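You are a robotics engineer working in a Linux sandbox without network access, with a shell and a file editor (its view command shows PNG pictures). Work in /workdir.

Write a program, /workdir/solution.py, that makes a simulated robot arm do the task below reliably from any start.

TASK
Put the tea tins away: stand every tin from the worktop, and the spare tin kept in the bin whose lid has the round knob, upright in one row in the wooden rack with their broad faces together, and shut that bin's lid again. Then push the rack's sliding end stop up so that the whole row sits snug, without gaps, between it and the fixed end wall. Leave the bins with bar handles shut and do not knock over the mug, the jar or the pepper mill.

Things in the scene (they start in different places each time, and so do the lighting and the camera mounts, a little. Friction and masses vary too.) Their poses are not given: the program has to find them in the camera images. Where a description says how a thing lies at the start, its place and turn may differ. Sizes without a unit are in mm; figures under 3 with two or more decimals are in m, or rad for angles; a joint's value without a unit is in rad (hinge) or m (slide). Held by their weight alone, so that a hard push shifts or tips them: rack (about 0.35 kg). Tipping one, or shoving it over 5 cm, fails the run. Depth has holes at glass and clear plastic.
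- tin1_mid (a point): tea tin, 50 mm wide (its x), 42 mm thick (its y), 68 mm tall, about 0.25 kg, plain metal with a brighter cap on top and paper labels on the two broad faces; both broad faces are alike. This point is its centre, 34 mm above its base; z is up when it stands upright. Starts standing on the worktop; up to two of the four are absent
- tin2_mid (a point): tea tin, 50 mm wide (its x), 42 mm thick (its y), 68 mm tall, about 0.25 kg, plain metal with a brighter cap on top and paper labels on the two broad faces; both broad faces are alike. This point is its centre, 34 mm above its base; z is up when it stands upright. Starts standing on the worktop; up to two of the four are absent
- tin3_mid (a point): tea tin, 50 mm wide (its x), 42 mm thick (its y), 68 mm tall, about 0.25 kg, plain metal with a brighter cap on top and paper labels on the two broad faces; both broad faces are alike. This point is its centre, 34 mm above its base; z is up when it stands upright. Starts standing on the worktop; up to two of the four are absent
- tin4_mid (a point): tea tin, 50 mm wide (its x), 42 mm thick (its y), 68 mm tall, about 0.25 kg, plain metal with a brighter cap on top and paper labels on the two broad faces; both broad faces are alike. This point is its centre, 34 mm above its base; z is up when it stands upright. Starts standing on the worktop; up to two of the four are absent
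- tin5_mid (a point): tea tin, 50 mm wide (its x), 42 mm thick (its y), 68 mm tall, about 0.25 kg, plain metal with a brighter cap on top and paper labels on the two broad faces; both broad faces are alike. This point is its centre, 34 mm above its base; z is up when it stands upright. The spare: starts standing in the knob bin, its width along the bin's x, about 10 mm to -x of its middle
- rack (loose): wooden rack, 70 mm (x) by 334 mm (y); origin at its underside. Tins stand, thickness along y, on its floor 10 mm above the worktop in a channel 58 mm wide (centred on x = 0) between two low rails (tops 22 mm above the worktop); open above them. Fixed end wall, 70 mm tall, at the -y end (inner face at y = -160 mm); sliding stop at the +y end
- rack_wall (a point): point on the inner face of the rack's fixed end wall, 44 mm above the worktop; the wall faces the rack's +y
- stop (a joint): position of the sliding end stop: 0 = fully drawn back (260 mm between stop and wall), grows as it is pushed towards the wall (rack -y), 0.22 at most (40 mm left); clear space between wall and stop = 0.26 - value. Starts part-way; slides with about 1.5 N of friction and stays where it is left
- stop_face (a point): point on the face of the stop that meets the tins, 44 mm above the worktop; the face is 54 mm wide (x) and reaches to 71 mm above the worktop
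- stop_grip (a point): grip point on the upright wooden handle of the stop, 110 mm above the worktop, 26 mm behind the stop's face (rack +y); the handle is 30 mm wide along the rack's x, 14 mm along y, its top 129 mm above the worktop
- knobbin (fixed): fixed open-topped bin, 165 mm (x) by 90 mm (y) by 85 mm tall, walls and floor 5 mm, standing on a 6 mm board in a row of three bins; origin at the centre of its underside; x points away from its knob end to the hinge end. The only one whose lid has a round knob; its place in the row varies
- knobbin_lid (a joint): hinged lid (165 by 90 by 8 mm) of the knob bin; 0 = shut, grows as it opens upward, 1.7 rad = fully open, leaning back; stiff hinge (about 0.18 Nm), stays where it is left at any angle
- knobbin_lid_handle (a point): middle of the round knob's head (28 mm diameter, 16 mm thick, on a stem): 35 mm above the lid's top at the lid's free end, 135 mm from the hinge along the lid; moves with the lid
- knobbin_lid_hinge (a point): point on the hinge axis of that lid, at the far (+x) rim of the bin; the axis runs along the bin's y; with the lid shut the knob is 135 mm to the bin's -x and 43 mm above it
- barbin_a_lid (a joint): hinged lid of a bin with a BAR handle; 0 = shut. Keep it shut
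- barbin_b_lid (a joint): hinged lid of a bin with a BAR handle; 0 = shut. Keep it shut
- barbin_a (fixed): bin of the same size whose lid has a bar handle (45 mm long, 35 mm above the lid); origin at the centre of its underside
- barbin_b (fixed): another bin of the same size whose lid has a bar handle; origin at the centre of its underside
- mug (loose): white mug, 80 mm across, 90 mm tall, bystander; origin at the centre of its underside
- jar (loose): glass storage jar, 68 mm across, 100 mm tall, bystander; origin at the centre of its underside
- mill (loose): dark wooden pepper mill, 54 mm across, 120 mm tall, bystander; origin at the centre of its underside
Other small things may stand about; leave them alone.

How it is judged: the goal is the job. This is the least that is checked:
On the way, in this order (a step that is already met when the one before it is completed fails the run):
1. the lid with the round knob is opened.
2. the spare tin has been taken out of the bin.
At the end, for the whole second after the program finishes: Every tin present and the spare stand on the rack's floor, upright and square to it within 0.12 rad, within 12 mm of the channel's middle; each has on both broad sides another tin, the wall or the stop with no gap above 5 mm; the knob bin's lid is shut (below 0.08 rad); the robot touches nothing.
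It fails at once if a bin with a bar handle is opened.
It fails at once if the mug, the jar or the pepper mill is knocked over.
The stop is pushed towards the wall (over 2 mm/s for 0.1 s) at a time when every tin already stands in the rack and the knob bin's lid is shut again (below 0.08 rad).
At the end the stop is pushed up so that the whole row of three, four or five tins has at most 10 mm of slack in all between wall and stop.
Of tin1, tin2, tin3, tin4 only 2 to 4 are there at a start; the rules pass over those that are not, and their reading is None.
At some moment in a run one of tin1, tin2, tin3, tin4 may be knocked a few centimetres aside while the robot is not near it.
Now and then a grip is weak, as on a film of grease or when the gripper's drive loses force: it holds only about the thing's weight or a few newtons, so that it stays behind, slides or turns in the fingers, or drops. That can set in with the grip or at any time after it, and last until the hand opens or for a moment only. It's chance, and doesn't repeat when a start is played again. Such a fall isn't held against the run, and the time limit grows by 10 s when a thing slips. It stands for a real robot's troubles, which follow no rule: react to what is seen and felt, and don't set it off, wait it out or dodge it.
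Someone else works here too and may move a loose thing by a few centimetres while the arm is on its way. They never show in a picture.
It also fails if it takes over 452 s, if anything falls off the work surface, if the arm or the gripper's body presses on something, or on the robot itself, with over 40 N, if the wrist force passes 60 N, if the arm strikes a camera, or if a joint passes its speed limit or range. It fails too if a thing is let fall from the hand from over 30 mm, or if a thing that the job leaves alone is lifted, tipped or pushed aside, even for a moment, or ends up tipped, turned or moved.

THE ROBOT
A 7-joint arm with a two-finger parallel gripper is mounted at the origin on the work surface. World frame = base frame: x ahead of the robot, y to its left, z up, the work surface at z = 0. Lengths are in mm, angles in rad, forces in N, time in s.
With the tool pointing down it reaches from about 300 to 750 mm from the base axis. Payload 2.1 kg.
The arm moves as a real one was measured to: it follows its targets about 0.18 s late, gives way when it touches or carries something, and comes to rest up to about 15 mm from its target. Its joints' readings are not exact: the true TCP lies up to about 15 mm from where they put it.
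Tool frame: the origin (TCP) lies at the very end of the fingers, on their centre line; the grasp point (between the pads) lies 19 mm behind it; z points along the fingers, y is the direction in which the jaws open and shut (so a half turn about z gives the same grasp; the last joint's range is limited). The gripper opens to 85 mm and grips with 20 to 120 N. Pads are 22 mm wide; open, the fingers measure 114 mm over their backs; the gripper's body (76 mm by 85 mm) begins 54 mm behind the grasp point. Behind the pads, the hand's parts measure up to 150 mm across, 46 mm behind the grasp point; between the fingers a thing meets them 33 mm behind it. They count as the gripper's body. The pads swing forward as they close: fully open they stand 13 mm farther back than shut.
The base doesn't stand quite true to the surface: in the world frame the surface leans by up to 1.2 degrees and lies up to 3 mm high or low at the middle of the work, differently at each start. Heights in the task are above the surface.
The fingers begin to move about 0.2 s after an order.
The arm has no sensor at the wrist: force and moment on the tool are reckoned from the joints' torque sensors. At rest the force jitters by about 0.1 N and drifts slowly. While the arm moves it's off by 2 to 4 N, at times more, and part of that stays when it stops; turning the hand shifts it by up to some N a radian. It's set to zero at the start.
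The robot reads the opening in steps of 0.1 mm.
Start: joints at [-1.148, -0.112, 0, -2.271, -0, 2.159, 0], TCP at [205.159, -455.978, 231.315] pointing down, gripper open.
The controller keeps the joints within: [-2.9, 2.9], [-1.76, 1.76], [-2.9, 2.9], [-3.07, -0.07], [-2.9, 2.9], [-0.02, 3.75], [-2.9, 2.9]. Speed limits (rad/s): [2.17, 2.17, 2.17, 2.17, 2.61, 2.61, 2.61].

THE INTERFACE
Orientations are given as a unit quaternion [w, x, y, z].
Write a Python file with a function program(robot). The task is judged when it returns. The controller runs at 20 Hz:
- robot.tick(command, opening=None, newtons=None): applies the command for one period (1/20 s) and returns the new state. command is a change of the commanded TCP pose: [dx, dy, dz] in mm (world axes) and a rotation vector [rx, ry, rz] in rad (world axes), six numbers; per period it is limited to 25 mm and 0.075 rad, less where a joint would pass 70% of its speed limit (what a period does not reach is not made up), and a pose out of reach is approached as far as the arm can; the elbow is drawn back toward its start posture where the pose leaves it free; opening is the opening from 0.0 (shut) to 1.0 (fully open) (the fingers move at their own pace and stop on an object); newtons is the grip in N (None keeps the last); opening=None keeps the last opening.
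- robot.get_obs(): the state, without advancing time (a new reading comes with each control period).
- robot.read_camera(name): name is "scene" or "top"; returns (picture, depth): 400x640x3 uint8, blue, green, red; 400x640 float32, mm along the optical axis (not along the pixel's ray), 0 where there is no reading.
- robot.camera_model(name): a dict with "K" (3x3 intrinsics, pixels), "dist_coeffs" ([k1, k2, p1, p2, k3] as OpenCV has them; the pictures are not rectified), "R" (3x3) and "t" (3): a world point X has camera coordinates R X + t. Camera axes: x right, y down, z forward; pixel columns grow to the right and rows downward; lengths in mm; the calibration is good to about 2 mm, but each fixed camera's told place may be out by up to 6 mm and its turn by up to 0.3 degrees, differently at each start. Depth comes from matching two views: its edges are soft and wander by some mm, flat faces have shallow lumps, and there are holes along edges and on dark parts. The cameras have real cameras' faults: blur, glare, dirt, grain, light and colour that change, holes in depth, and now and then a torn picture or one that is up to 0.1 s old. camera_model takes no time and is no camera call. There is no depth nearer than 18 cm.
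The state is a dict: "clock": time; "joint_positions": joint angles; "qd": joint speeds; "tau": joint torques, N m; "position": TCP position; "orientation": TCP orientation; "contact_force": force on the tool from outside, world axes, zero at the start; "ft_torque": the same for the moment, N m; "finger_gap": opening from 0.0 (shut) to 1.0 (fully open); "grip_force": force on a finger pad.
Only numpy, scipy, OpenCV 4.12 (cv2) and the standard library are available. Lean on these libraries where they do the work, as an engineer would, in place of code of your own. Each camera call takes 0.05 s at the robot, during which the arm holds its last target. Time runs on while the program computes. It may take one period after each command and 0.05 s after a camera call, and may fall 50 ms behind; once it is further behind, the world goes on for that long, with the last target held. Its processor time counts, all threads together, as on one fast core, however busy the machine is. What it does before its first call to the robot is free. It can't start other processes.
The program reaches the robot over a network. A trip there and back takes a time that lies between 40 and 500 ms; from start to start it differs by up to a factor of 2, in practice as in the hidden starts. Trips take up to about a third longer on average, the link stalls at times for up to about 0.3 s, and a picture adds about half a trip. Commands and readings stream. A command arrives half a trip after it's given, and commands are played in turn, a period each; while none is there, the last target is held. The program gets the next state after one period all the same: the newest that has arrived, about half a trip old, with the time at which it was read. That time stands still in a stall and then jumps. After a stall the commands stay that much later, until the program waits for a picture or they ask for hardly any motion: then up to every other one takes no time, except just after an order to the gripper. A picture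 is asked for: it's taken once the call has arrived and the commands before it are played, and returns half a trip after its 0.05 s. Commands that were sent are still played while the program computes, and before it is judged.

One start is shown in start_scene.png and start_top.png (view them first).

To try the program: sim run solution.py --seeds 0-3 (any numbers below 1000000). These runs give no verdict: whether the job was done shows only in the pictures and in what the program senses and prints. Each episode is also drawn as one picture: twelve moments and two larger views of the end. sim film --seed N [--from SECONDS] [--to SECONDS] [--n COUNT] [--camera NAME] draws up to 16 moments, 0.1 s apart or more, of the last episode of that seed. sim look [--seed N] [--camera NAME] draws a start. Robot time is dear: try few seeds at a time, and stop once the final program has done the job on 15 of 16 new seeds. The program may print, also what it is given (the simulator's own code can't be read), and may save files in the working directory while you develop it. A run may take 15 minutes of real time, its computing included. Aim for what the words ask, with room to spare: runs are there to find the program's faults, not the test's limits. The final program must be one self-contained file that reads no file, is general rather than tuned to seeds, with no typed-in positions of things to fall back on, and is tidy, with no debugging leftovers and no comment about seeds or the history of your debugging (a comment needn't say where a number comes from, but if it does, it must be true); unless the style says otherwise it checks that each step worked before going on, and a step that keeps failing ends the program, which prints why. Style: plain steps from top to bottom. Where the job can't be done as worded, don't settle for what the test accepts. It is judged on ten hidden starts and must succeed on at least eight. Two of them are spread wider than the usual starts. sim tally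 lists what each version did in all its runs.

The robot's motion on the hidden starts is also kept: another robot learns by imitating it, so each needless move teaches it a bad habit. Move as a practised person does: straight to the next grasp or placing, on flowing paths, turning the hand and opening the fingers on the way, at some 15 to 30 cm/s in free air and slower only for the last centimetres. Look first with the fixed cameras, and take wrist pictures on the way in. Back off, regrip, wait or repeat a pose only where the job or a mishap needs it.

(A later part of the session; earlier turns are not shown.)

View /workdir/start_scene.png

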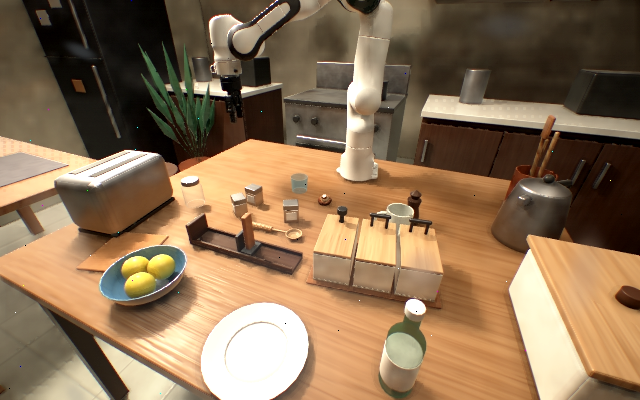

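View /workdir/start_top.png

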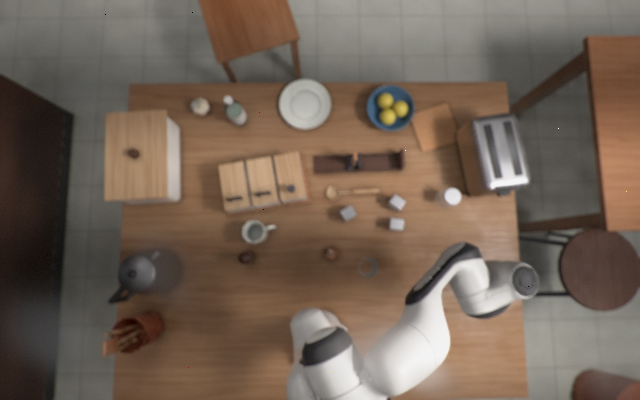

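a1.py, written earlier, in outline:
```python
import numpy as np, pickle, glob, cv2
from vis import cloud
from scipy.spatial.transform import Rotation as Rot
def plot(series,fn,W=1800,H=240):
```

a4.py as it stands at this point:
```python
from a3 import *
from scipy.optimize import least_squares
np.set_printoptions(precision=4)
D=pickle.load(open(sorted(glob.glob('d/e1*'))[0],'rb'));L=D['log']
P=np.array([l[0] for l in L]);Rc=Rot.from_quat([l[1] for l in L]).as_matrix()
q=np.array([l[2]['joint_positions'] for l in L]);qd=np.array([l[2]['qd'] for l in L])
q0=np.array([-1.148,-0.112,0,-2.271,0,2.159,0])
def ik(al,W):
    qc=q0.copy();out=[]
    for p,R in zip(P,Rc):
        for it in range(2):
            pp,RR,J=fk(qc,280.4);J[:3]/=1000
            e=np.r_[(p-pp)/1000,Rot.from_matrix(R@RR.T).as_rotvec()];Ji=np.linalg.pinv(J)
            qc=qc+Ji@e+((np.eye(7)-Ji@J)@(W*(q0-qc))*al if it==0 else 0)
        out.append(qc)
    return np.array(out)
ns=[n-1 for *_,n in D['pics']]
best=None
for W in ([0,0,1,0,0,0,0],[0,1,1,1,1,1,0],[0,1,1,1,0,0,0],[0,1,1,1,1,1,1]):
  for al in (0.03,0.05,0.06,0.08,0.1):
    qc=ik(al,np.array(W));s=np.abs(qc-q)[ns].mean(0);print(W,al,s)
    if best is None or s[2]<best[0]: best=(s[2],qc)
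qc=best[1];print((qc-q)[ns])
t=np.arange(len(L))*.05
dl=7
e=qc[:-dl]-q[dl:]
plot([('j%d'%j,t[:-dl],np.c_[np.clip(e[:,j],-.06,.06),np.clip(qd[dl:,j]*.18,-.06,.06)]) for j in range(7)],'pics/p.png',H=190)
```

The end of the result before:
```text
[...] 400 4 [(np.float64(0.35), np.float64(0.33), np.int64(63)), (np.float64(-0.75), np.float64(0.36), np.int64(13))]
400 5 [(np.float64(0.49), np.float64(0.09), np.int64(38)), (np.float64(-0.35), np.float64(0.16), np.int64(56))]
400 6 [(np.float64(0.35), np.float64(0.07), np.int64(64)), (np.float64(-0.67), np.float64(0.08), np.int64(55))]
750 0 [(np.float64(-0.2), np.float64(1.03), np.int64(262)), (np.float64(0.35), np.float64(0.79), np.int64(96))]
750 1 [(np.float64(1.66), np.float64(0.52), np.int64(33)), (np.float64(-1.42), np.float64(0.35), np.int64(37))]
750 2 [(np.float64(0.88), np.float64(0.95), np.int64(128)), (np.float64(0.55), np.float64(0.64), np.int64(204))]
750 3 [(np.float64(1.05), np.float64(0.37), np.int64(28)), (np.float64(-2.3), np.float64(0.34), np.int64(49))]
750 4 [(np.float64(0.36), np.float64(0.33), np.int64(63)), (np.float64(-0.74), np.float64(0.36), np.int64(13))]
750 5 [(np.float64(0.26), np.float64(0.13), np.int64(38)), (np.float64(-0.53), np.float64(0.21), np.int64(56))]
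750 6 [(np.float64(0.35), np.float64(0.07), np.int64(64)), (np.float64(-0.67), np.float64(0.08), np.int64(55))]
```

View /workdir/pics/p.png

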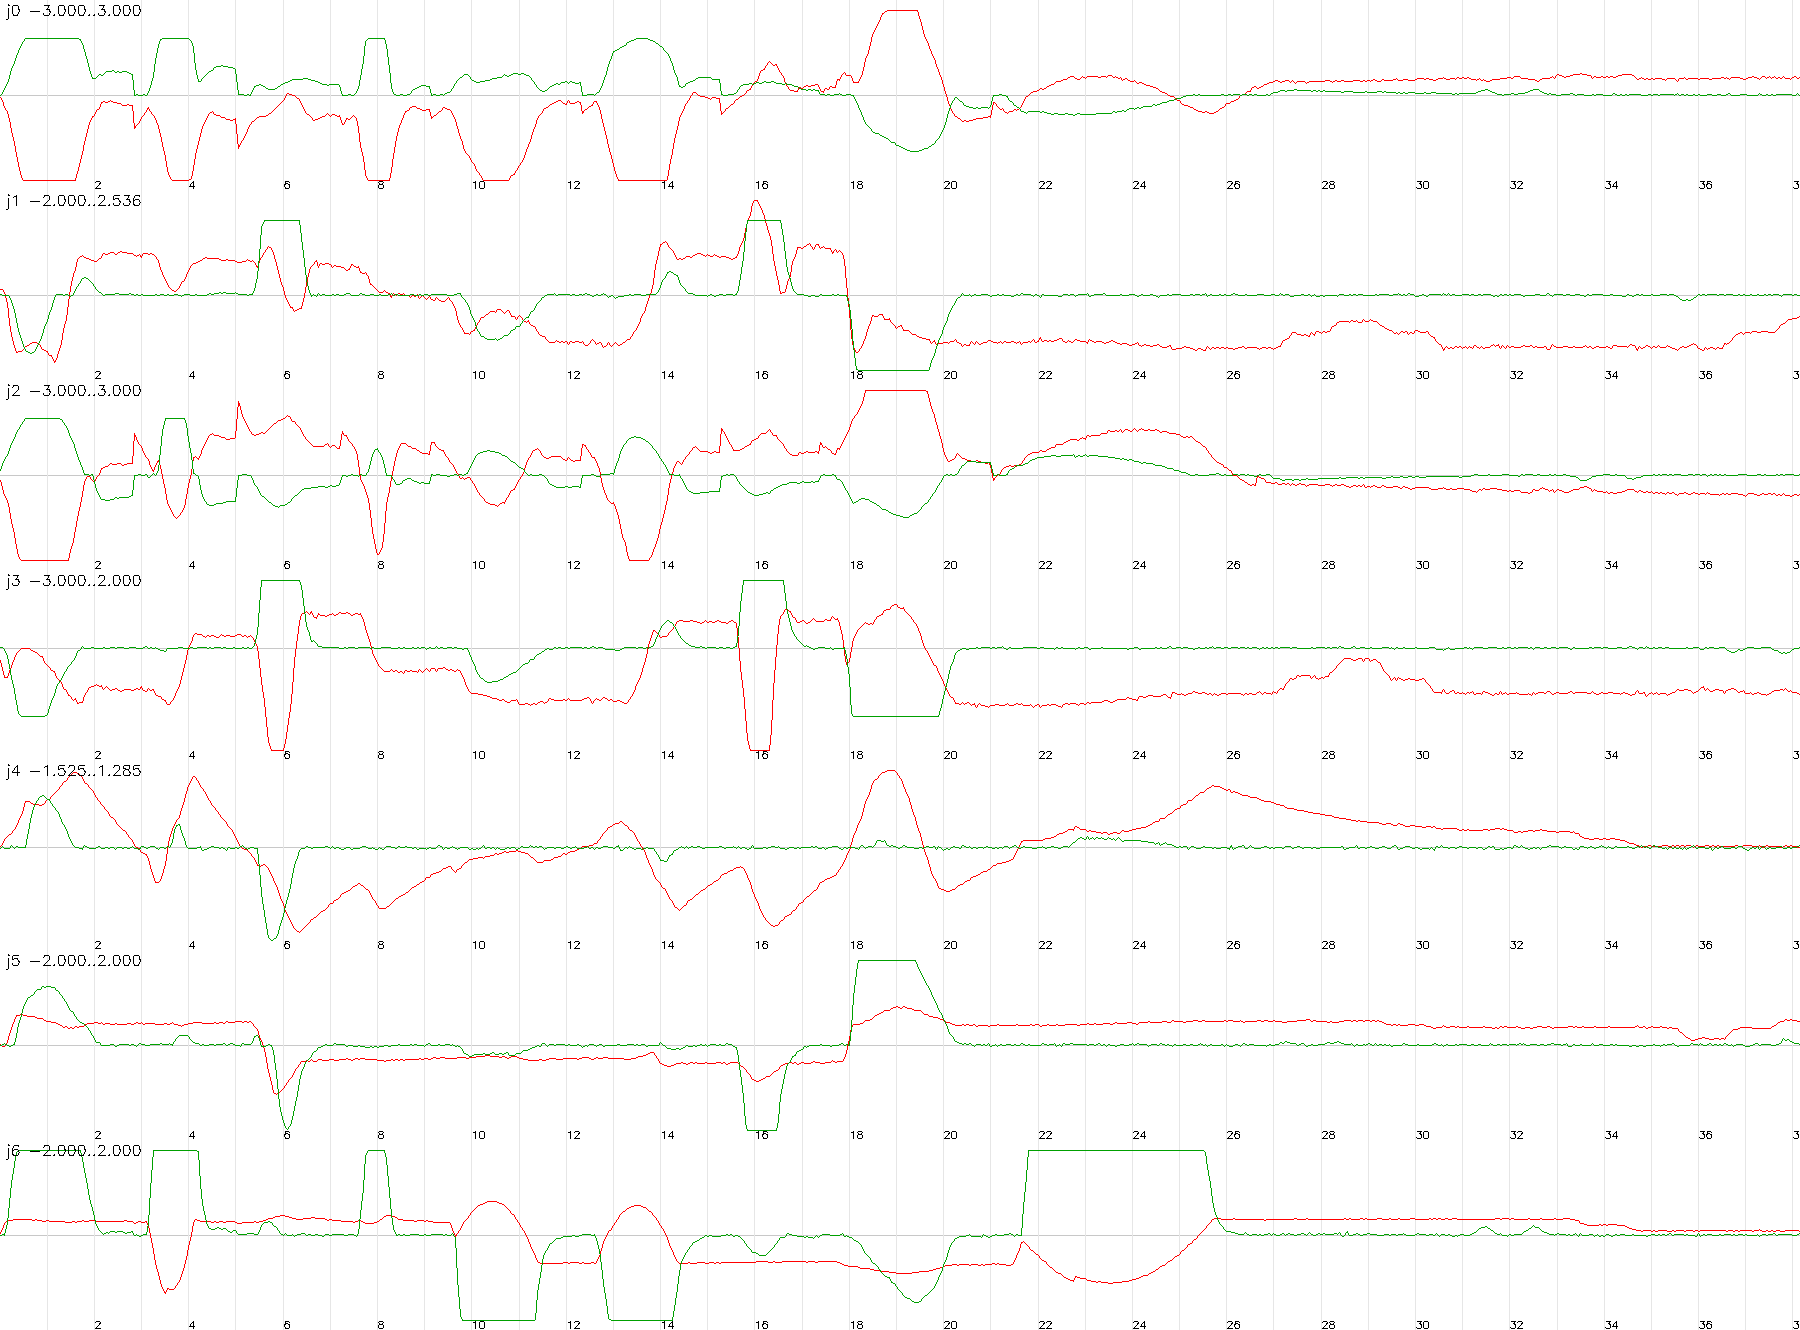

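```bash
cd /workdir; cat > per.py <<'E'
import cv2
import numpy as np
from scipy import ndimage
from scipy.optimize import least_squares
from scipy.spatial.transform import Rotation

UP = np.array([0.0, 0.0, 1.0])
CELL = 3.0
MAP_LOW, MAP_HIGH = np.array([150.0, -660.0]), np.array([870.0, 660.0])
MAP_SHAPE = tuple(((MAP_HIGH - MAP_LOW) / CELL).astype(int))

def turn(vector):
    return cv2.Rodrigues(np.asarray(vector, float))[0]

def yaw_matrix(yaw):
    c, s = np.cos(yaw), np.sin(yaw)
    return np.array([[c, -s, 0], [s, c, 0], [0, 0, 1]])

def local(points, pose):
    return (points - [pose[0], pose[1], 0]) @ yaw_matrix(pose[2])

def world(points, pose):
    return np.asarray(points, float) @ yaw_matrix(pose[2]).T + [pose[0], pose[1], 0]

class Camera:
    def __init__(self, model, edge):
        self.K, self.dist, self.edge = model["K"], model["dist_coeffs"], edge
        self.R = np.array(model["R"]).T
        self.origin = -self.R @ model["t"]
        pixels = np.dstack(np.meshgrid(np.arange(640.0), np.arange(400.0)))
        flat = cv2.undistortPoints(pixels.reshape(-1, 1, 2), self.K, self.dist).reshape(400, 640, 2)
        self.rays = np.dstack([flat, np.ones((400, 640))])
    def move(self, R, t):
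        self.R, self.origin = R @ self.R, R @ self.origin + t
    def cloud(self, depth):
        kernel = np.ones((3, 3), np.uint8)
        span = cv2.dilate(depth, kernel) - cv2.erode(np.where(depth > 0, depth, np.float32(1e5)), kernel)
        good = (depth > 0) & (depth < 1600) & (span < self.edge)
        points = (self.rays[good] * depth[good][:, None]) @ self.R.T + self.origin
        x, y, z = points.T
        return points[(x > MAP_LOW[0]) & (x < MAP_HIGH[0]) & (y > MAP_LOW[1]) & (y < MAP_HIGH[1]) & (z > -40)]
    def level(self, depth):
        points = self.cloud(depth)[::5]
        points = points[(np.abs(points[:, 2]) < 30) & (points[:, 0] < 720) & (np.abs(points[:, 1]) < 450)]
        A = np.c_[points[:, :2], np.ones(len(points))]
        plane = np.array([0, 0, np.median(points[:, 2])])
        for band in (15, 8, 5, 4, 3):
            near = np.abs(A @ plane - points[:, 2]) < band
            plane = np.linalg.lstsq(A[near], points[near, 2], rcond=None)[0]
        R, t = turn([-plane[1], plane[0], 0]), -plane[2] * UP
        self.move(R, t)
        return R, t

def height_map(points):
    heights = np.zeros(MAP_SHAPE, np.float32)
    np.maximum.at(heights, tuple(((points[:, :2] - MAP_LOW) / CELL).astype(int).clip(0, np.subtract(MAP_SHAPE, 1)).T), points[:, 2].astype(np.float32))
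    return cv2.morphologyEx(heights, cv2.MORPH_CLOSE, np.ones((3, 3), np.uint8))

def blobs(mask):
    labels, _ = ndimage.label(mask, np.ones((3, 3)))
    return [(np.argwhere(labels[box] == k + 1) + [box[0].start, box[1].start] + 0.5) * CELL + MAP_LOW
            for k, box in enumerate(ndimage.find_objects(labels))]

def box_distance(points, boxes):
    """boxes: rows of x0, x1, y0, y1, z0, z1"""
    boxes = np.asarray(boxes, float)
    d = [np.maximum(boxes[:, 2 * k, None] - points[:, k], points[:, k] - boxes[:, 2 * k + 1, None]) for k in range(3)]
    outside = np.sqrt(sum(np.maximum(a, 0) ** 2 for a in d))
    return (outside + np.minimum(np.maximum(np.maximum(d[0], d[1]), d[2]), 0)).min(0)

def fit(distance, points, start, spread, gates=(14, 5), most=900):
    start, spread = np.array(start, float), np.array(spread, float)
    x = np.zeros(len(start))
    for gate in gates:
        near = points[np.abs(distance(points, start + x * spread)) < gate]
        near = near[::len(near) // most + 1]
        if len(near) < 10: break
        x = least_squares(lambda v: np.r_[distance(near, start + v * spread), 1.5 * v], x + 1e-3, loss="cauchy", f_scale=gate / 3,
                          max_nfev=8, xtol=1e-2, ftol=1e-3).x
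    return start + x * spread

def rack_boxes(space):
    face = space - 160
    return [(-35, 35, -167, 167, -20, 10), (-35, -29, -167, 167, -20, 22), (29, 35, -167, 167, -20, 22), (-35, 35, -168, -160, -20, 70),
            (-27, 27, face, face + 6, 0, 71), (-15, 15, face + 19, face + 33, 0, 129)]

def rack_distance(points, rack):
    return box_distance(local(points, rack), rack_boxes(rack[3]))

def find_rack(heights):
    def at(xy):
        i = ((xy - MAP_LOW) / CELL).astype(int).clip(0, np.subtract(MAP_SHAPE, 1))
        return heights[i[..., 0], i[..., 1]]
    yaws, spaces = np.meshgrid(np.arange(-np.pi, np.pi, 0.04), np.arange(40, 261, 5.0))
    yaws, spaces = yaws.ravel(), spaces.ravel()
    ex, ey = np.c_[np.cos(yaws), np.sin(yaws)], np.c_[-np.sin(yaws), np.cos(yaws)]
    probes = [(x, y, 6, 140) for x in (-25, 25) for y in range(-140, 161, 50)] + [(x, y, -9, 7) for x in (-48, 48) for y in range(-140, 161, 50)]
    probes += [(x, -164, 35, 80) for x in (-26, -18, -9, 0, 9, 18, 26)] + [(x, y, -9, 7) for x in (-20, 20) for y in (-185, 182)] + [(x,155,6,30) for x in (-15,0,15)]
    best = (0, None)
    for blob in blobs(heights > 95):
        if 6 < len(blob) < 130:
            centre = blob.mean(0) - ey * (spaces - 134)[:, None]
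            score = np.zeros(len(yaws))
            for x, y, low, high in probes:
                h = at(centre + x * ex + y * ey)
                score += (h > low) & (h < high)
            k = ndimage.uniform_filter(score.reshape(45,-1),1).argmax()
            if score[k] > best[0]:
                best = (score[k], np.r_[centre[k], yaws[k], spaces[k]])
    return best[1], best[0]/len(probes)

def find_bins(heights):
    mask = cv2.morphologyEx(((heights > 85) & (heights < 155)).astype(np.uint8), cv2.MORPH_OPEN, np.ones((3, 3), np.uint8))
    out=[]
    for blob in blobs(cv2.morphologyEx(mask, cv2.MORPH_CLOSE, np.ones((7, 7), np.uint8))):
        if len(blob)>2500:
            centre, size, angle = cv2.minAreaRect(blob.astype(np.float32))
            yaw=np.radians(angle)+(np.pi/2 if size[0]>size[1] else 0)
            if abs(min(size)-165)<20 and abs(max(size)-290)<30: out.append((np.r_[centre,(yaw+np.pi/2)%np.pi-np.pi/2],size))
    return out
E
cat > b1.py <<'E'
from per import *
import pickle,glob,time
np.set_printoptions(precision=2,suppress=True,linewidth=200)
def scat(sets,xr,yr,s=4):
    im=np.full((int((yr[1]-yr[0])*s),int((xr[1]-xr[0])*s),3),255,np.uint8)
    for g in range(-400,400,10):
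        c=(170,170,170) if g%50==0 else (230,230,230)
        cv2.line(im,(int((g-xr[0])*s),0),(int((g-xr[0])*s),9999),c);cv2.line(im,(0,int((yr[1]-g)*s)),(9999,int((yr[1]-g)*s)),c)
    for P,c in sets:
        u=((P[:,0]-xr[0])*s).astype(int);v=((yr[1]-P[:,1])*s).astype(int);m=(u>=0)&(v>=0)&(u<im.shape[1])&(v<im.shape[0]);im[v[m],u[m]]=c
    return im
def bd(p,v): return box_distance(local(p,v),[(-82.5,82.5,k*v[3]-45,k*v[3]+45,-10,v[4]) for k in (-1,0,1)])
if __name__=='__main__':
  A={k:[] for k in ('rs','rt','bs','bt')}
  for f in sorted(glob.glob('d/g_*')):
    D=pickle.load(open(f,'rb'));S=Camera(D['scene_m'],22);T=Camera(D['top_m'],30)
    t0=time.process_time()
    S.level(D['scene'][0][1]);T.level(D['top'][0][1]);s=S.cloud(D['scene'][0][1]);t=T.cloud(D['top'][0][1])
    H=height_map(t);r,sc=find_rack(H);b=find_bins(H)
    s=s[s[:,2]>4];t=t[t[:,2]>5]
    near=lambda p,c:p[np.hypot(*(p[:,:2]-c[:2]).T)<200]
    rs=fit(rack_distance,near(s,r),r,[10,10,.05,10],(20,8,5));rt=fit(rack_distance,near(t,r),r,[10,10,.05,10])
    b0=np.r_[b[0][0],100,99]
    bs=fit(bd,near(s,b0),b0,[10,10,.05,5,5],(20,8,5));bt=fit(bd,near(t,b0),b0,[10,10,.05,5,5])
    print('%.2f %.2f'%(sc,time.process_time()-t0),rs,(rt-rs)*[1,1,100,1],bs,(bt-bs)*[1,1,100,1,1],np.array(b[0][1]))
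    for k,p,v in (('rs',s,rs),('rt',t,rt),('bs',s,bs),('bt',t,bt)):
        q=local(near(p,v),v);A[k].append(np.c_[q,q[:,1]-(v[3]-160)])
  A={k:np.vstack(v) for k,v in A.items()}
  def two(a,b,f,ax): return [(A[k][f(A[k])][:,ax],c) for k,c in ((b,(255,100,0)),(a,(0,0,255)))]
  i1=scat(two('rs','rt',lambda p:(p[:,1]>-145)&(p[:,3]<-10),[0,2]),(-60,60),(0,50),8)
  i2=scat(two('rs','rt',lambda p:abs(p[:,0])<12,[3,2]),(-40,80),(0,150),4)
  i3=scat(two('rs','rt',lambda p:abs(p[:,0])<20,[1,2]),(-190,190),(0,90),4)
  i4=scat(two('bs','bt',lambda p:abs(p[:,1])<140,[0,2]),(-110,110),(0,160),4)
  i5=scat(two('bs','bt',lambda p:p[:,2]>112,[1,0]),(-160,160),(-100,0),4)
  out=np.full((1420,1920,3),255,np.uint8)
  for im,(y,x) in ((i1,(0,0)),(i2,(0,1440)),(i3,(1050,0)),(i4,(405,0)),(i5[:,:1000],(620,900))): out[y:y+im.shape[0],x:x+im.shape[1]]=im
  cv2.imwrite('pics/p.png',out)
E
python3 b1.py
```

View /workdir/pics/p.png

```text
0.90 0.47 [651.76 -99.61   0.11 192.52] [-6.25  6.7  -0.32 -4.93] [521.35 282.03   0.57  95.58  98.8 ] [-7.41  8.08  0.89  3.64 -0.53] [164.89 285.62]
0.62 0.30 [838.98 274.02   3.14 154.98] [-0.04 -0.    0.    0.04] [503.26 302.73   0.83 100.12  99.4 ] [ 1.69 -6.78 -1.05 -0.11 -0.36] [168.23 286.69]
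0.93 0.36 [639.03 -50.62  -0.12 131.32] [ 2.87 -2.08  1.35  3.72] [530.11 292.71   0.83 100.05  99.63] [ 8.3   1.47  0.71 -0.04 -0.63] [170.32 287.77]
0.88 0.44 [ 607.34 -228.04   -0.1   161.22] [ 3.36 -1.08 -0.28  3.12] [555.36 243.57   0.3  101.71  99.38] [ 6.81 -0.33  0.32 -3.33  0.5 ] [161.25 290.1 ]
0.90 0.39 [662.72 -79.33   0.07 148.1 ] [ 7.89 -4.48 -0.09  6.11] [505.97 278.93   0.51 100.01  99.46] [10.06  0.02  0.4   0.   -0.43] [167.42 287.3 ]
0.98 0.38 [ 579.46 -123.58   -0.03  121.99] [-7.98 -5.    0.02  4.7 ] [538.77 269.47   0.33 101.45  99.01] [-6.16 -3.79 -1.87 -0.28 -0.47] [166.17 290.86]
0.90 0.36 [ 580.23 -171.45    0.07  134.76] [-4.7  -2.17 -0.59  2.05] [563.32 230.45  -0.05  97.34  99.09] [-3.89 -0.58 -0.35  2.68 -0.1 ] [290.1  166.19]
0.95 0.37 [ 624.17 -140.16   -0.07  189.09] [ 1.8  -4.44  0.65  0.98] [539.71 259.57   0.3  101.41  99.18] [-1.19  0.12  0.02 -1.4  -0.19] [169.59 288.13]
0.86 0.39 [ 653.86 -110.84   -0.08  169.78] [-1.34 -3.45 -1.01  6.67] [543.34 276.52   0.09 101.5   99.47] [ 2.1  -4.15 -1.11 -1.49 -0.46] [166.92 285.01]
0.98 0.36 [580.46  -6.18  -0.08 187.37] [ 2.05  3.19  1.74 -2.35] [473.67 332.22   0.68 100.07  99.41] [ 3.56  0.33 -2.22 -0.02 -0.09] [165.13 289.81]
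0.64 0.35 [420.77 318.97   1.99 232.35] [ 2.59 13.22 -5.36  7.68] [530.08 265.18   0.42  99.93  99.54] [-6.26 -0.83 -1.61  1.69 -0.18] [164.42 283.43]
0.93 0.39 [ 619.94 -194.65   -0.06  212.18] [8.08 4.7  0.   0.54] [561.77 211.72   0.59 101.09  99.49] [ 7.25  2.41  0.96 -1.08 -0.48] [164.12 282.25]
0.86 0.40 [642.16 -50.77   0.09 158.33] [-4.97  4.99  0.64 -2.55] [551.84 309.22   0.35  99.92  99.28] [ 1.32  1.59 -1.19  0.09 -0.28] [168.62 291.79]
0.90 0.47 [ 607.37 -168.16   -0.11  156.53] [-0.04 -3.64  2.11 10.37] [524.62 297.79   0.79 100.09  99.46] [-0.72  5.87 -0.17 -1.4   0.23] [167.22 283.59]
0.98 0.41 [680.44 -22.49  -0.04 158.3 ] [ -5.48 -10.05  -2.19   1.77] [429.37 341.82   0.72 100.04  99.91] [ -4.07 -13.91  -0.91   1.28  -1.28] [164.53 284.76]
0.95 0.43 [ 593.01 -160.4    -0.03  204.42] [-11.57  -0.24   0.12  -2.27] [568.79 204.73   0.24  98.07  99.62] [-10.29   4.65  -0.7    1.92  -0.6 ] [164.41 286.58]
0.93 0.38 [ 602.85 -230.09   -0.1   124.02] [ 3.45  2.99 -0.33  3.24] [448.63 369.04   0.71 100.03  99.39] [-0.63 -0.81  0.68 -0.02 -0.36] [164.92 289.18]
0.98 0.35 [ 559.03 -159.99    0.    179.22] [-2.81 -4.94  1.7   1.91] [462.4  277.72   0.57  99.63  99.07] [-4.5  -4.38  1.23  0.38 -0.07] [163.05 286.87]
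0.93 0.41 [608.89 -61.58  -0.08 193.38] [ 2.8  -0.15 -1.97 -2.79] [560.61 303.     0.34 100.7   99.21] [ 4.97  3.57  0.31 -0.16 -0.78] [165.18 289.38]
0.98 0.38 [ 511.67 -186.64   -0.1   162.59] [-1.1  -1.38  0.15  4.29] [594.99 194.05   0.61  99.83  99.23] [ 6.24  8.09 -1.71  0.18 -0.24] [167.16 285.48]
```

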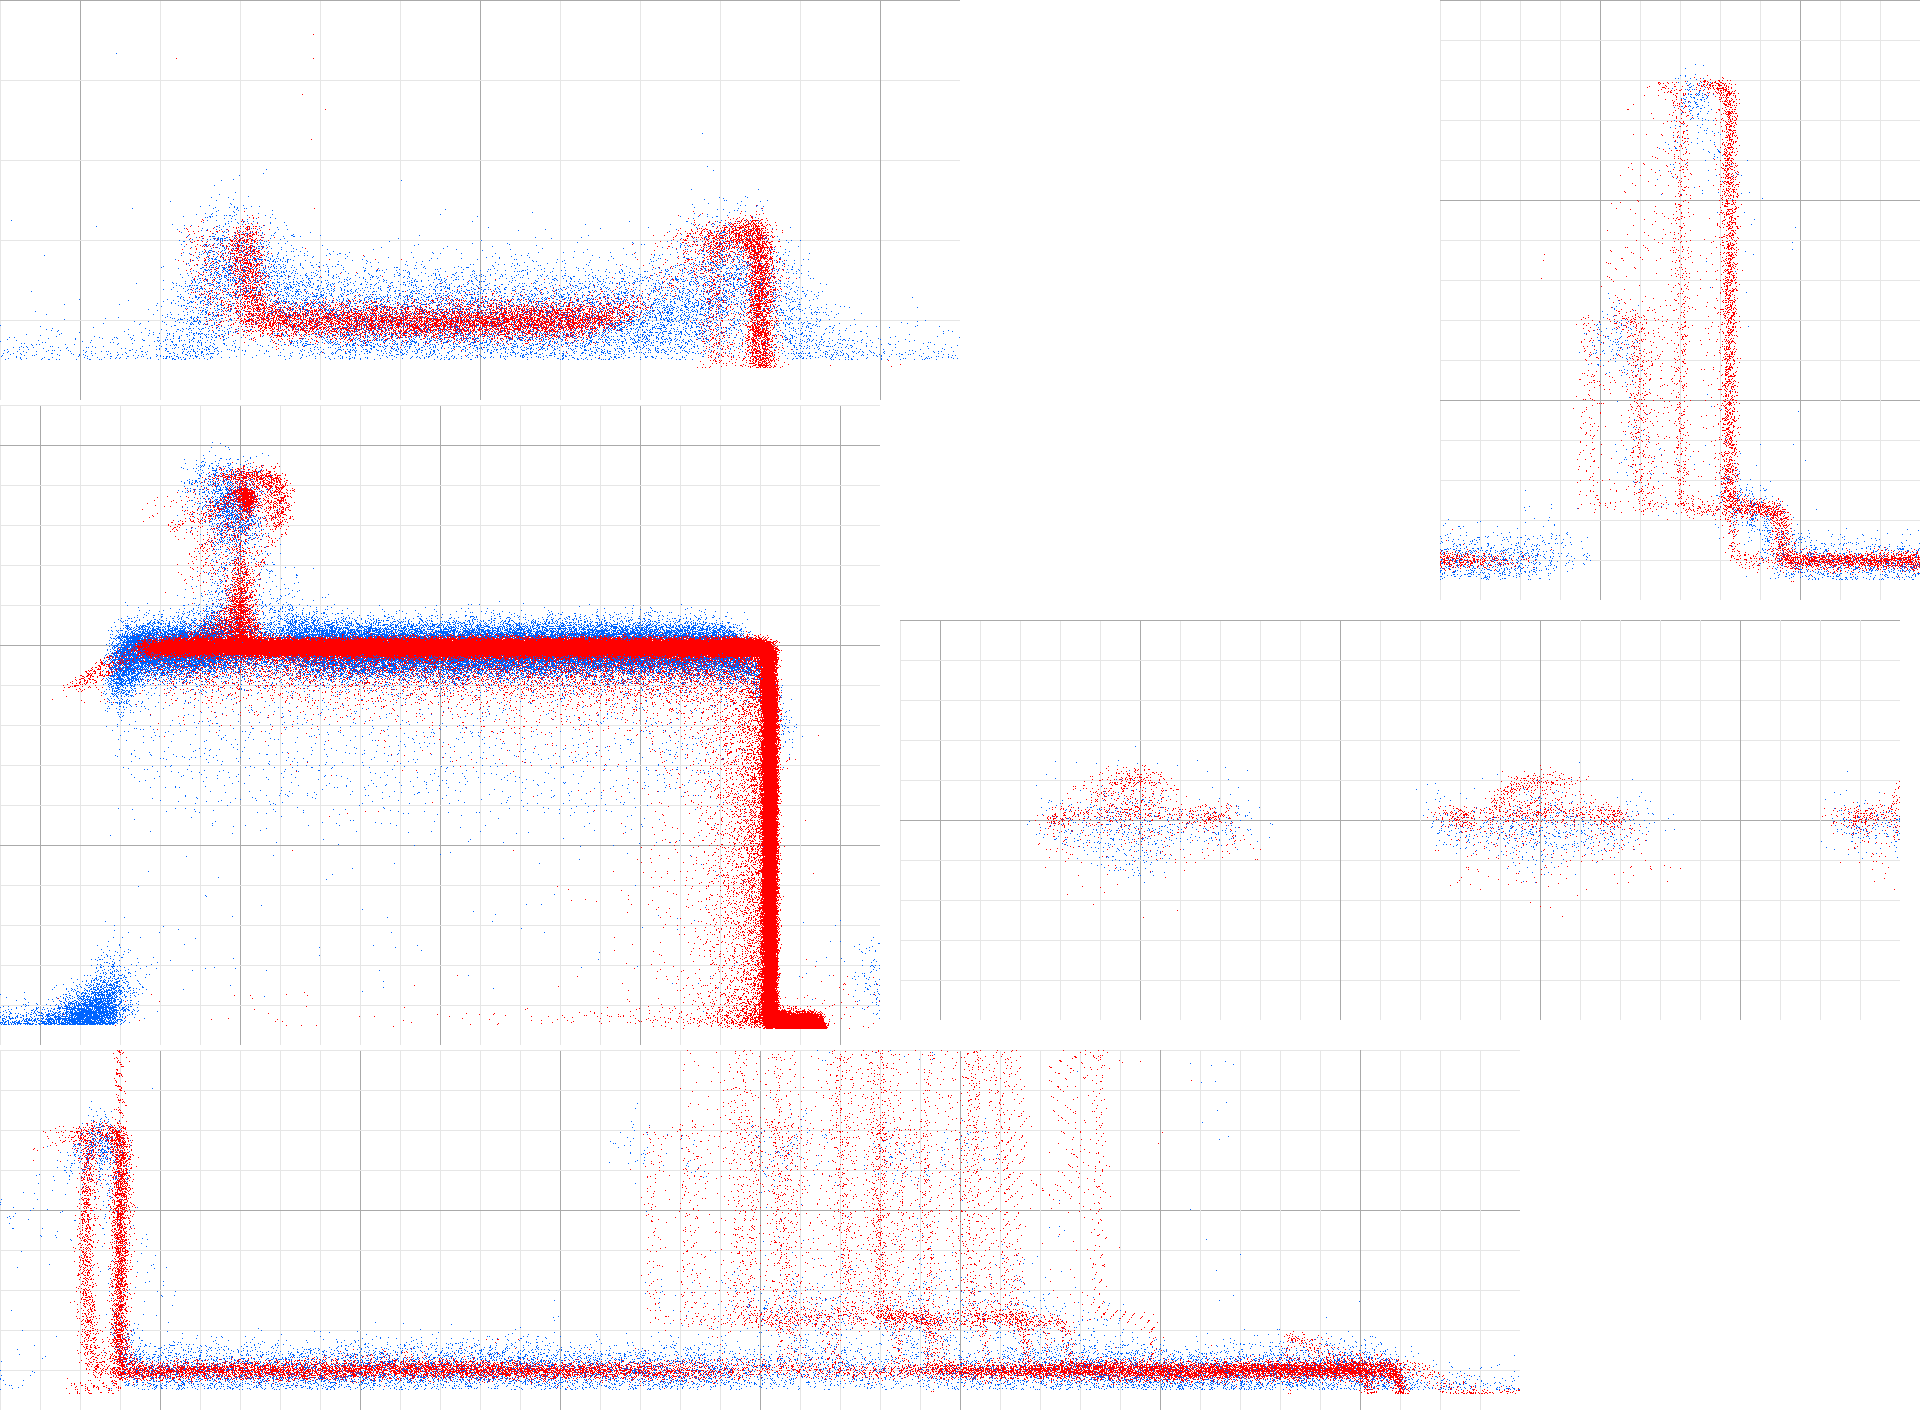

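```bash
cd /workdir; cat > b2.py <<'E'
from b1 import *
from a1 import rot
def bar(y,z,x,a,b,r,w):
    a=np.array(a);d=np.array(b)-a
    t=np.clip(((y-a[0])*d[0]+(z-a[1])*d[1])/(d@d),0,1)
    u=np.hypot(y-a[0]-t*d[0],z-a[1]-t*d[1])-r;v=x-w
    return np.hypot(np.maximum(u,0),np.maximum(v,0))+np.minimum(np.maximum(u,v),0)
def slab(u,v): return np.hypot(np.maximum(u,0),np.maximum(v,0))+np.minimum(np.maximum(u,v),0)
M0=np.array([37.5,44,-125,-176,-181, 6,13,5,13,5,19,5,13, 3.5,11, 14,-90])
def hd(p,gap,m=M0):
    x,y,z=np.abs(p[:,0]),np.abs(p[:,1]),p[:,2];r=np.hypot(x,y)
    sw=np.arcsin((37-(85-gap)/2)/57.5);A=np.array([13.2+57.5*np.sin(sw),-101.6+57.5*np.cos(sw)])
    a=np.arcsin(37/57.5)-sw-0.119;B=np.array([30.6+31.7*np.cos(a),-107.6+31.7*np.sin(a)]);C=A+[18,-6.5]
    return np.min([slab(r-m[0],np.maximum(z-m[2],m[3]-z)),slab(r-m[1],np.maximum(z-m[4],-235-z)),
      bar(y,z,x,(30.6,-107.6),B,m[5],m[6]),bar(y,z,x,B,C,m[7],m[8]),bar(y,z,x,(13.2,-101.6),A,m[9],m[10]),bar(y,z,x,A,C,m[11],m[12]),
      bar(y,z,x,(gap/2+m[13],A[1]+8),(gap/2+m[13],A[1]+44.5-m[13]),m[13],m[14]),slab(x-m[15],slab(y-37,np.abs(z+110)-(m[16]+110)))],0)
def tool(p,v): return (p-v[:3])@turn([v[3],v[4],0])
def keep(T): return T[~((T[:,0]+T[:,1]>42)&(np.abs(T[:,0]-T[:,1])<55)&(T[:,2]<-165))&(T[:,2]>-232)]
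if __name__=='__main__':
  S=[]
  for f in sorted(glob.glob('d/e1*')):
    D=pickle.load(open(f,'rb'));C=Camera(D['scene_m'],22)
    for a,b,o,n in D['pics']:
        R=rot(o).as_matrix();T=(C.cloud(a[1])-o['position'])@R
        T=keep(T[(np.hypot(T[:,0],T[:,1])<100)&(T[:,2]<25)]);S.append([T,o['finger_gap']*85,R,None,o['position']])
  m=M0.copy()
  for it in range(4):
    for s in S:
        t0=time.process_time()
        s[3]=fit(lambda p,v:hd(tool(p,v),s[1],m),s[0],np.zeros(5),[10,10,10,.01,.01],(25,10,5))
        if it==3: print(s[4],s[2]@s[3][:3],s[2]@np.r_[s[3][3:],0]*100,time.process_time()-t0)
    Q=[(tool(s[0],s[3]),s[1]) for s in S];Q=[(p[np.abs(hd(p,g,m))<6],g) for p,g in Q]
    m=least_squares(lambda m:np.concatenate([hd(p,g,m) for p,g in Q]+[(m-M0)*.5]),m,loss='cauchy',f_scale=1.5).x;print(m)
  ims=[]
  for g in (51,68):
    P=np.vstack([tool(s[0],s[3]) for s in S if abs(s[1]-g)<3]);P[:,:2]=abs(P[:,:2])
    G=np.mgrid[0:90:.5,-240:20:.5].reshape(2,-1).T;G=np.c_[G[:,0]*0,G];G=G[abs(hd(G,g,m))<.25]
    ims.append(scat([(P[:,1:]*[1,-1],(0,0,255)),(G[:,1:]*[1,-1],(0,0,0))],(0,90),(-20,240),5))
    ims.append(scat([(P[:,[0,2]]*[1,-1],(0,0,255))],(0,60),(-20,240),5))
  cv2.imwrite('pics/p.png',cv2.erode(np.hstack(ims),np.ones((2,2))))
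E
python3 b2.py
```

View /workdir/pics/p.png

```text
[  37.64   44.   -128.09 -174.6  -179.17    4.39    6.81    5.32   13.53    4.97   19.7     5.78   10.18    5.59   11.61   12.2   -85.18]
[  37.64   44.01 -128.21 -173.79 -178.46    4.12    6.68    5.44   13.33    5.09   19.5     5.84    9.76    6.1    11.27   12.03  -80.03]
[  37.63   44.   -127.98 -173.5  -178.03    3.94    6.71    5.52   13.17    5.13   19.35    5.86    9.54    6.21   11.07   11.92  -76.2 ]
[ 399.84 -199.2   175.65] [-4.12  4.58 -1.02] [0.77 0.73 0.  ] 0.12220349000000397
[444.71 -49.52 172.94] [-8.45  2.53 -1.52] [0.17 2.24 0.01] 0.14530253000000215
[596.47 -98.36 170.37] [-7.69  6.71 -3.35] [1.22 2.2  0.03] 0.15344905000000608
[603.82   0.23 170.02] [-8.87  5.7  -3.01] [0.87 2.33 0.02] 0.038238650000003815
[559.42 102.08 198.53] [-12.54   6.76  -2.68] [ 1.88  4.09 -0.01] 0.04411685000000176
[497.2  298.7  200.96] [-14.7    2.24  -2.64] [0.11 4.22 0.02] 0.041528339999999275
[616.63 348.67 251.  ] [-13.85   4.31  -3.55] [0.57 4.28 0.03] 0.05217172999999775
[456.01   2.1  169.62] [-11.84   5.73  -1.94] [ 1.68  4.1  -0.04] 0.047969840000000374
[454.85  -3.12 168.82] [-10.05   4.26  -2.33] [ 0.51  2.51 -0.03] 0.04905450999999772
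[ 399.86 -199.21  175.67] [ 0.96  6.82 -1.91] [1.55 1.3  0.  ] 0.037177829999997414
[444.71 -49.52 172.94] [-2.06  1.82 -2.79] [-0.47  2.1   0.01] 0.04620909999999867
[596.48 -98.36 170.41] [-1.17  6.08 -4.03] [0.6  1.59 0.02] 0.045651389999996184
[603.83   0.21 170.03] [-3.85  4.   -3.67] [-0.14  2.57  0.01] 0.04582813000000385
[559.45 102.07 198.55] [-6.73  6.08 -3.88] [ 1.59  3.74 -0.01] 0.04543753999999467
[497.19 298.7  200.94] [-8.18  0.13 -4.33] [-0.67  3.57  0.01] 0.041476740000000234
[616.67 348.64 251.04] [-8.64  3.24 -5.63] [0.31 4.12 0.03] 0.04574671000000308
[456.02   2.09 169.62] [-5.32  4.55 -2.52] [ 1.27  3.61 -0.03] 0.03721089999999805
[454.88  -3.12 168.86] [-3.73  3.75 -2.93] [ 0.56  2.39 -0.03] 0.03557398999999606
[  37.62   44.   -127.82 -173.33 -177.91    3.86    6.59    5.6    13.      5.21   19.23    5.89    9.25    6.3    10.85   11.79  -75.67]
```

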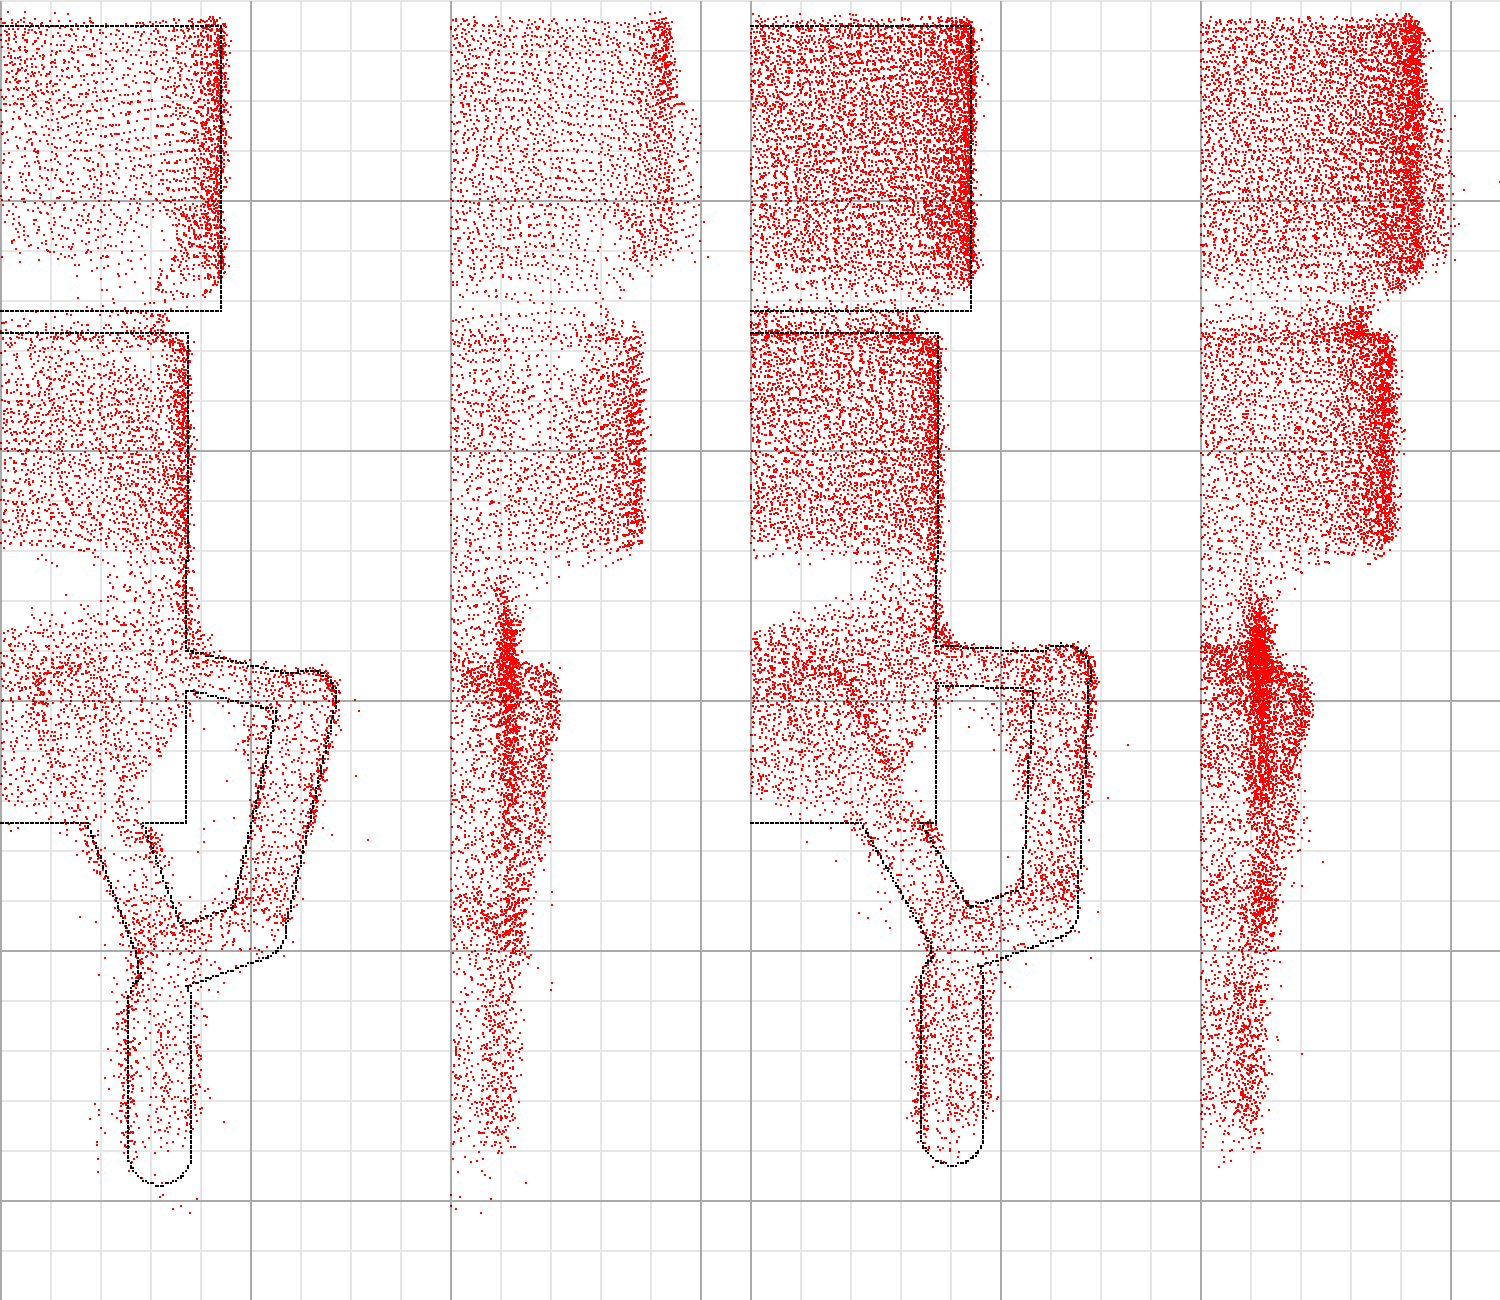

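```bash
cd /workdir; cat > b3.py <<'E'
from b2 import *
m=np.array([37.6,44,-128,-174,-178,4,6.6,5.6,13,5.2,19.3,5.9,9.5,6.2,11,12,-78])
def tool(p,v): return (p-v[:3])@turn(v[3:])
def keep(T): return T[~((T[:,0]+T[:,1]>15)&(T[:,2]<-165))&(T[:,2]>-228)]
for f in sorted(glob.glob('d/e1*')):
    D=pickle.load(open(f,'rb'));C=Camera(D['scene_m'],22)
    R0,t0=Camera(D['scene_m'],22).level(D['scene'][0][1]);R1,t1=Camera(D['top_m'],30).level(D['top'][0][1]);print(cv2.Rodrigues(R0)[0].T*100,cv2.Rodrigues(R1)[0].T*100,t0,t1)
    for a,b,o,n in D['pics']:
        R=rot(o).as_matrix();T=(C.cloud(a[1])-o['position'])@R
        T=T[(np.hypot(T[:,0],T[:,1])<100)&(T[:,2]<25)];g=o['finger_gap']*85;out=[]
        for P in (keep(T),T[T[:,2]>-168]):
            v=fit(lambda p,v:hd(tool(p,v),g,m),P,np.zeros(6),[10,10,10,.03,.03,.03],(25,10,5));out+=[R@v[:3],R@v[3:]*100]
        print(o['position'].round(),*out,o['joint_positions'])
E
python3 b3.py
```

```text
[[ 0.25 -1.43  0.  ]] [[ 0.28 -1.21 -0.  ]] [ -0.    -0.   -12.78] [-0.   -0.   -5.61]
[ 400. -199.  176.] [-4.67  4.78 -1.06] [0.8  1.03 1.59] [-4.26  4.7  -1.61] [ 0.72  0.9  -1.24] [-0.66 -0.19  0.19 -2.5   0.06  2.32  0.51]
[445. -50. 173.] [-8.89  4.62 -1.62] [ 1.12  2.49 -5.17] [-8.9   6.43 -1.99] [ 2.43  2.55 -6.23] [-0.34 -0.18  0.23 -2.51  0.06  2.32  1.4 ]
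[596. -98. 170.] [-8.14  7.79 -3.46] [ 1.85  2.56 -4.38] [-7.92  5.98 -3.49] [ 0.65  2.48 -2.57] [-0.26  0.26  0.09 -1.97 -0.02  2.23  1.41]
[604.   0. 170.] [-9.16  5.91 -3.6 ] [ 0.94  2.47 -2.44] [-8.41  5.51 -3.38] [ 0.32  1.72 -3.11] [-0.08  0.26  0.09 -1.97 -0.02  2.23  1.57]
[559. 102. 199.] [-12.94   6.58  -3.06] [ 1.64  4.2  -1.12] [-12.54   6.74  -3.08] [ 1.8   3.94 -0.92] [ 0.08  0.12  0.11 -2.07 -0.02  2.2   0.65]
[497. 299. 201.] [-14.57   2.12  -3.25] [ 0.09  4.14 -2.07] [-14.85   1.93  -3.16] [-0.25  4.37 -2.24] [ 0.4   0.15  0.14 -2.04 -0.03  2.19  0.02]
[617. 349. 251.] [-13.86   4.38  -3.75] [ 0.56  4.32 -1.32] [-13.96   4.25  -3.8 ] [ 0.49  4.45 -1.46] [ 0.47  0.52  0.06 -1.36 -0.03  1.88 -0.02]
[456.   2. 170.] [-11.84   6.09  -2.18] [ 1.86  4.11 -1.77] [-13.15   6.62  -2.52] [ 2.4   5.16 -1.39] [ 0.12 -0.14 -0.11 -2.47 -0.02  2.32 -0.22]
[455.  -3. 169.] [-10.02   4.81  -2.52] [ 0.7   2.5  -2.75] [-10.82   4.29  -1.66] [ 0.48  3.49 -2.58] [-0.07 -0.14  0.07 -2.47  0.    2.32  2.31]
[[-1.56 -0.33  0.  ]] [[-1.62 -0.08  0.  ]] [-0.   -0.   -3.95] [0.   0.   2.57]
[ 400. -199.  176.] [ 1.31  6.47 -2.63] [1.39 0.98 5.49] [ 3.76  2.14 -1.8 ] [-1.49 -0.44 -0.36] [-0.66 -0.19  0.19 -2.5   0.06  2.32  0.51]
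[445. -50. 173.] [-2.48  4.17 -3.34] [ 0.66  2.3  -4.9 ] [-3.32  5.74 -3.45] [ 2.2   3.29 -5.03] [-0.34 -0.18  0.23 -2.51  0.06  2.32  1.4 ]
[596. -98. 170.] [-2.14  7.55 -4.73] [ 1.31  2.09 -2.57] [-1.91  5.99 -4.82] [ 0.02  1.85 -2.23] [-0.26  0.26  0.09 -1.97 -0.02  2.23  1.41]
[604.   0. 170.] [-3.85  4.38 -4.3 ] [ 0.03  2.59 -1.54] [-3.56  4.44 -4.24] [ 0.    2.17 -1.77] [-0.08  0.26  0.09 -1.97 -0.02  2.23  1.57]
[559. 102. 199.] [-6.57  6.16 -4.23] [ 1.5   3.65 -1.52] [-6.7   6.44 -4.8 ] [ 1.73  3.73 -1.47] [ 0.08  0.12  0.11 -2.07 -0.02  2.2   0.65]
[497. 299. 201.] [-8.45  1.27 -4.77] [ 0.25  3.77 -2.44] [-8.35  0.78 -4.68] [-0.18  3.69 -2.46] [ 0.4   0.15  0.14 -2.04 -0.03  2.19  0.02]
[617. 349. 251.] [-8.64  3.43 -6.15] [ 0.48  4.1  -1.1 ] [-8.5   3.14 -6.2 ] [ 0.23  3.96 -1.61] [ 0.47  0.52  0.06 -1.36 -0.03  1.88 -0.02]
[456.   2. 170.] [-4.41  4.79 -2.7 ] [ 1.24  2.93 -2.88] [-4.68  4.75 -2.99] [ 1.03  2.9  -2.51] [ 0.12 -0.14 -0.11 -2.47 -0.02  2.32 -0.22]
[455.  -3. 169.] [-3.8   3.25 -3.31] [ 0.26  2.39 -2.69] [-4.56  4.04 -3.25] [ 0.74  3.04 -3.26] [-0.07 -0.14  0.07 -2.47  0.    2.32  2.31]
```

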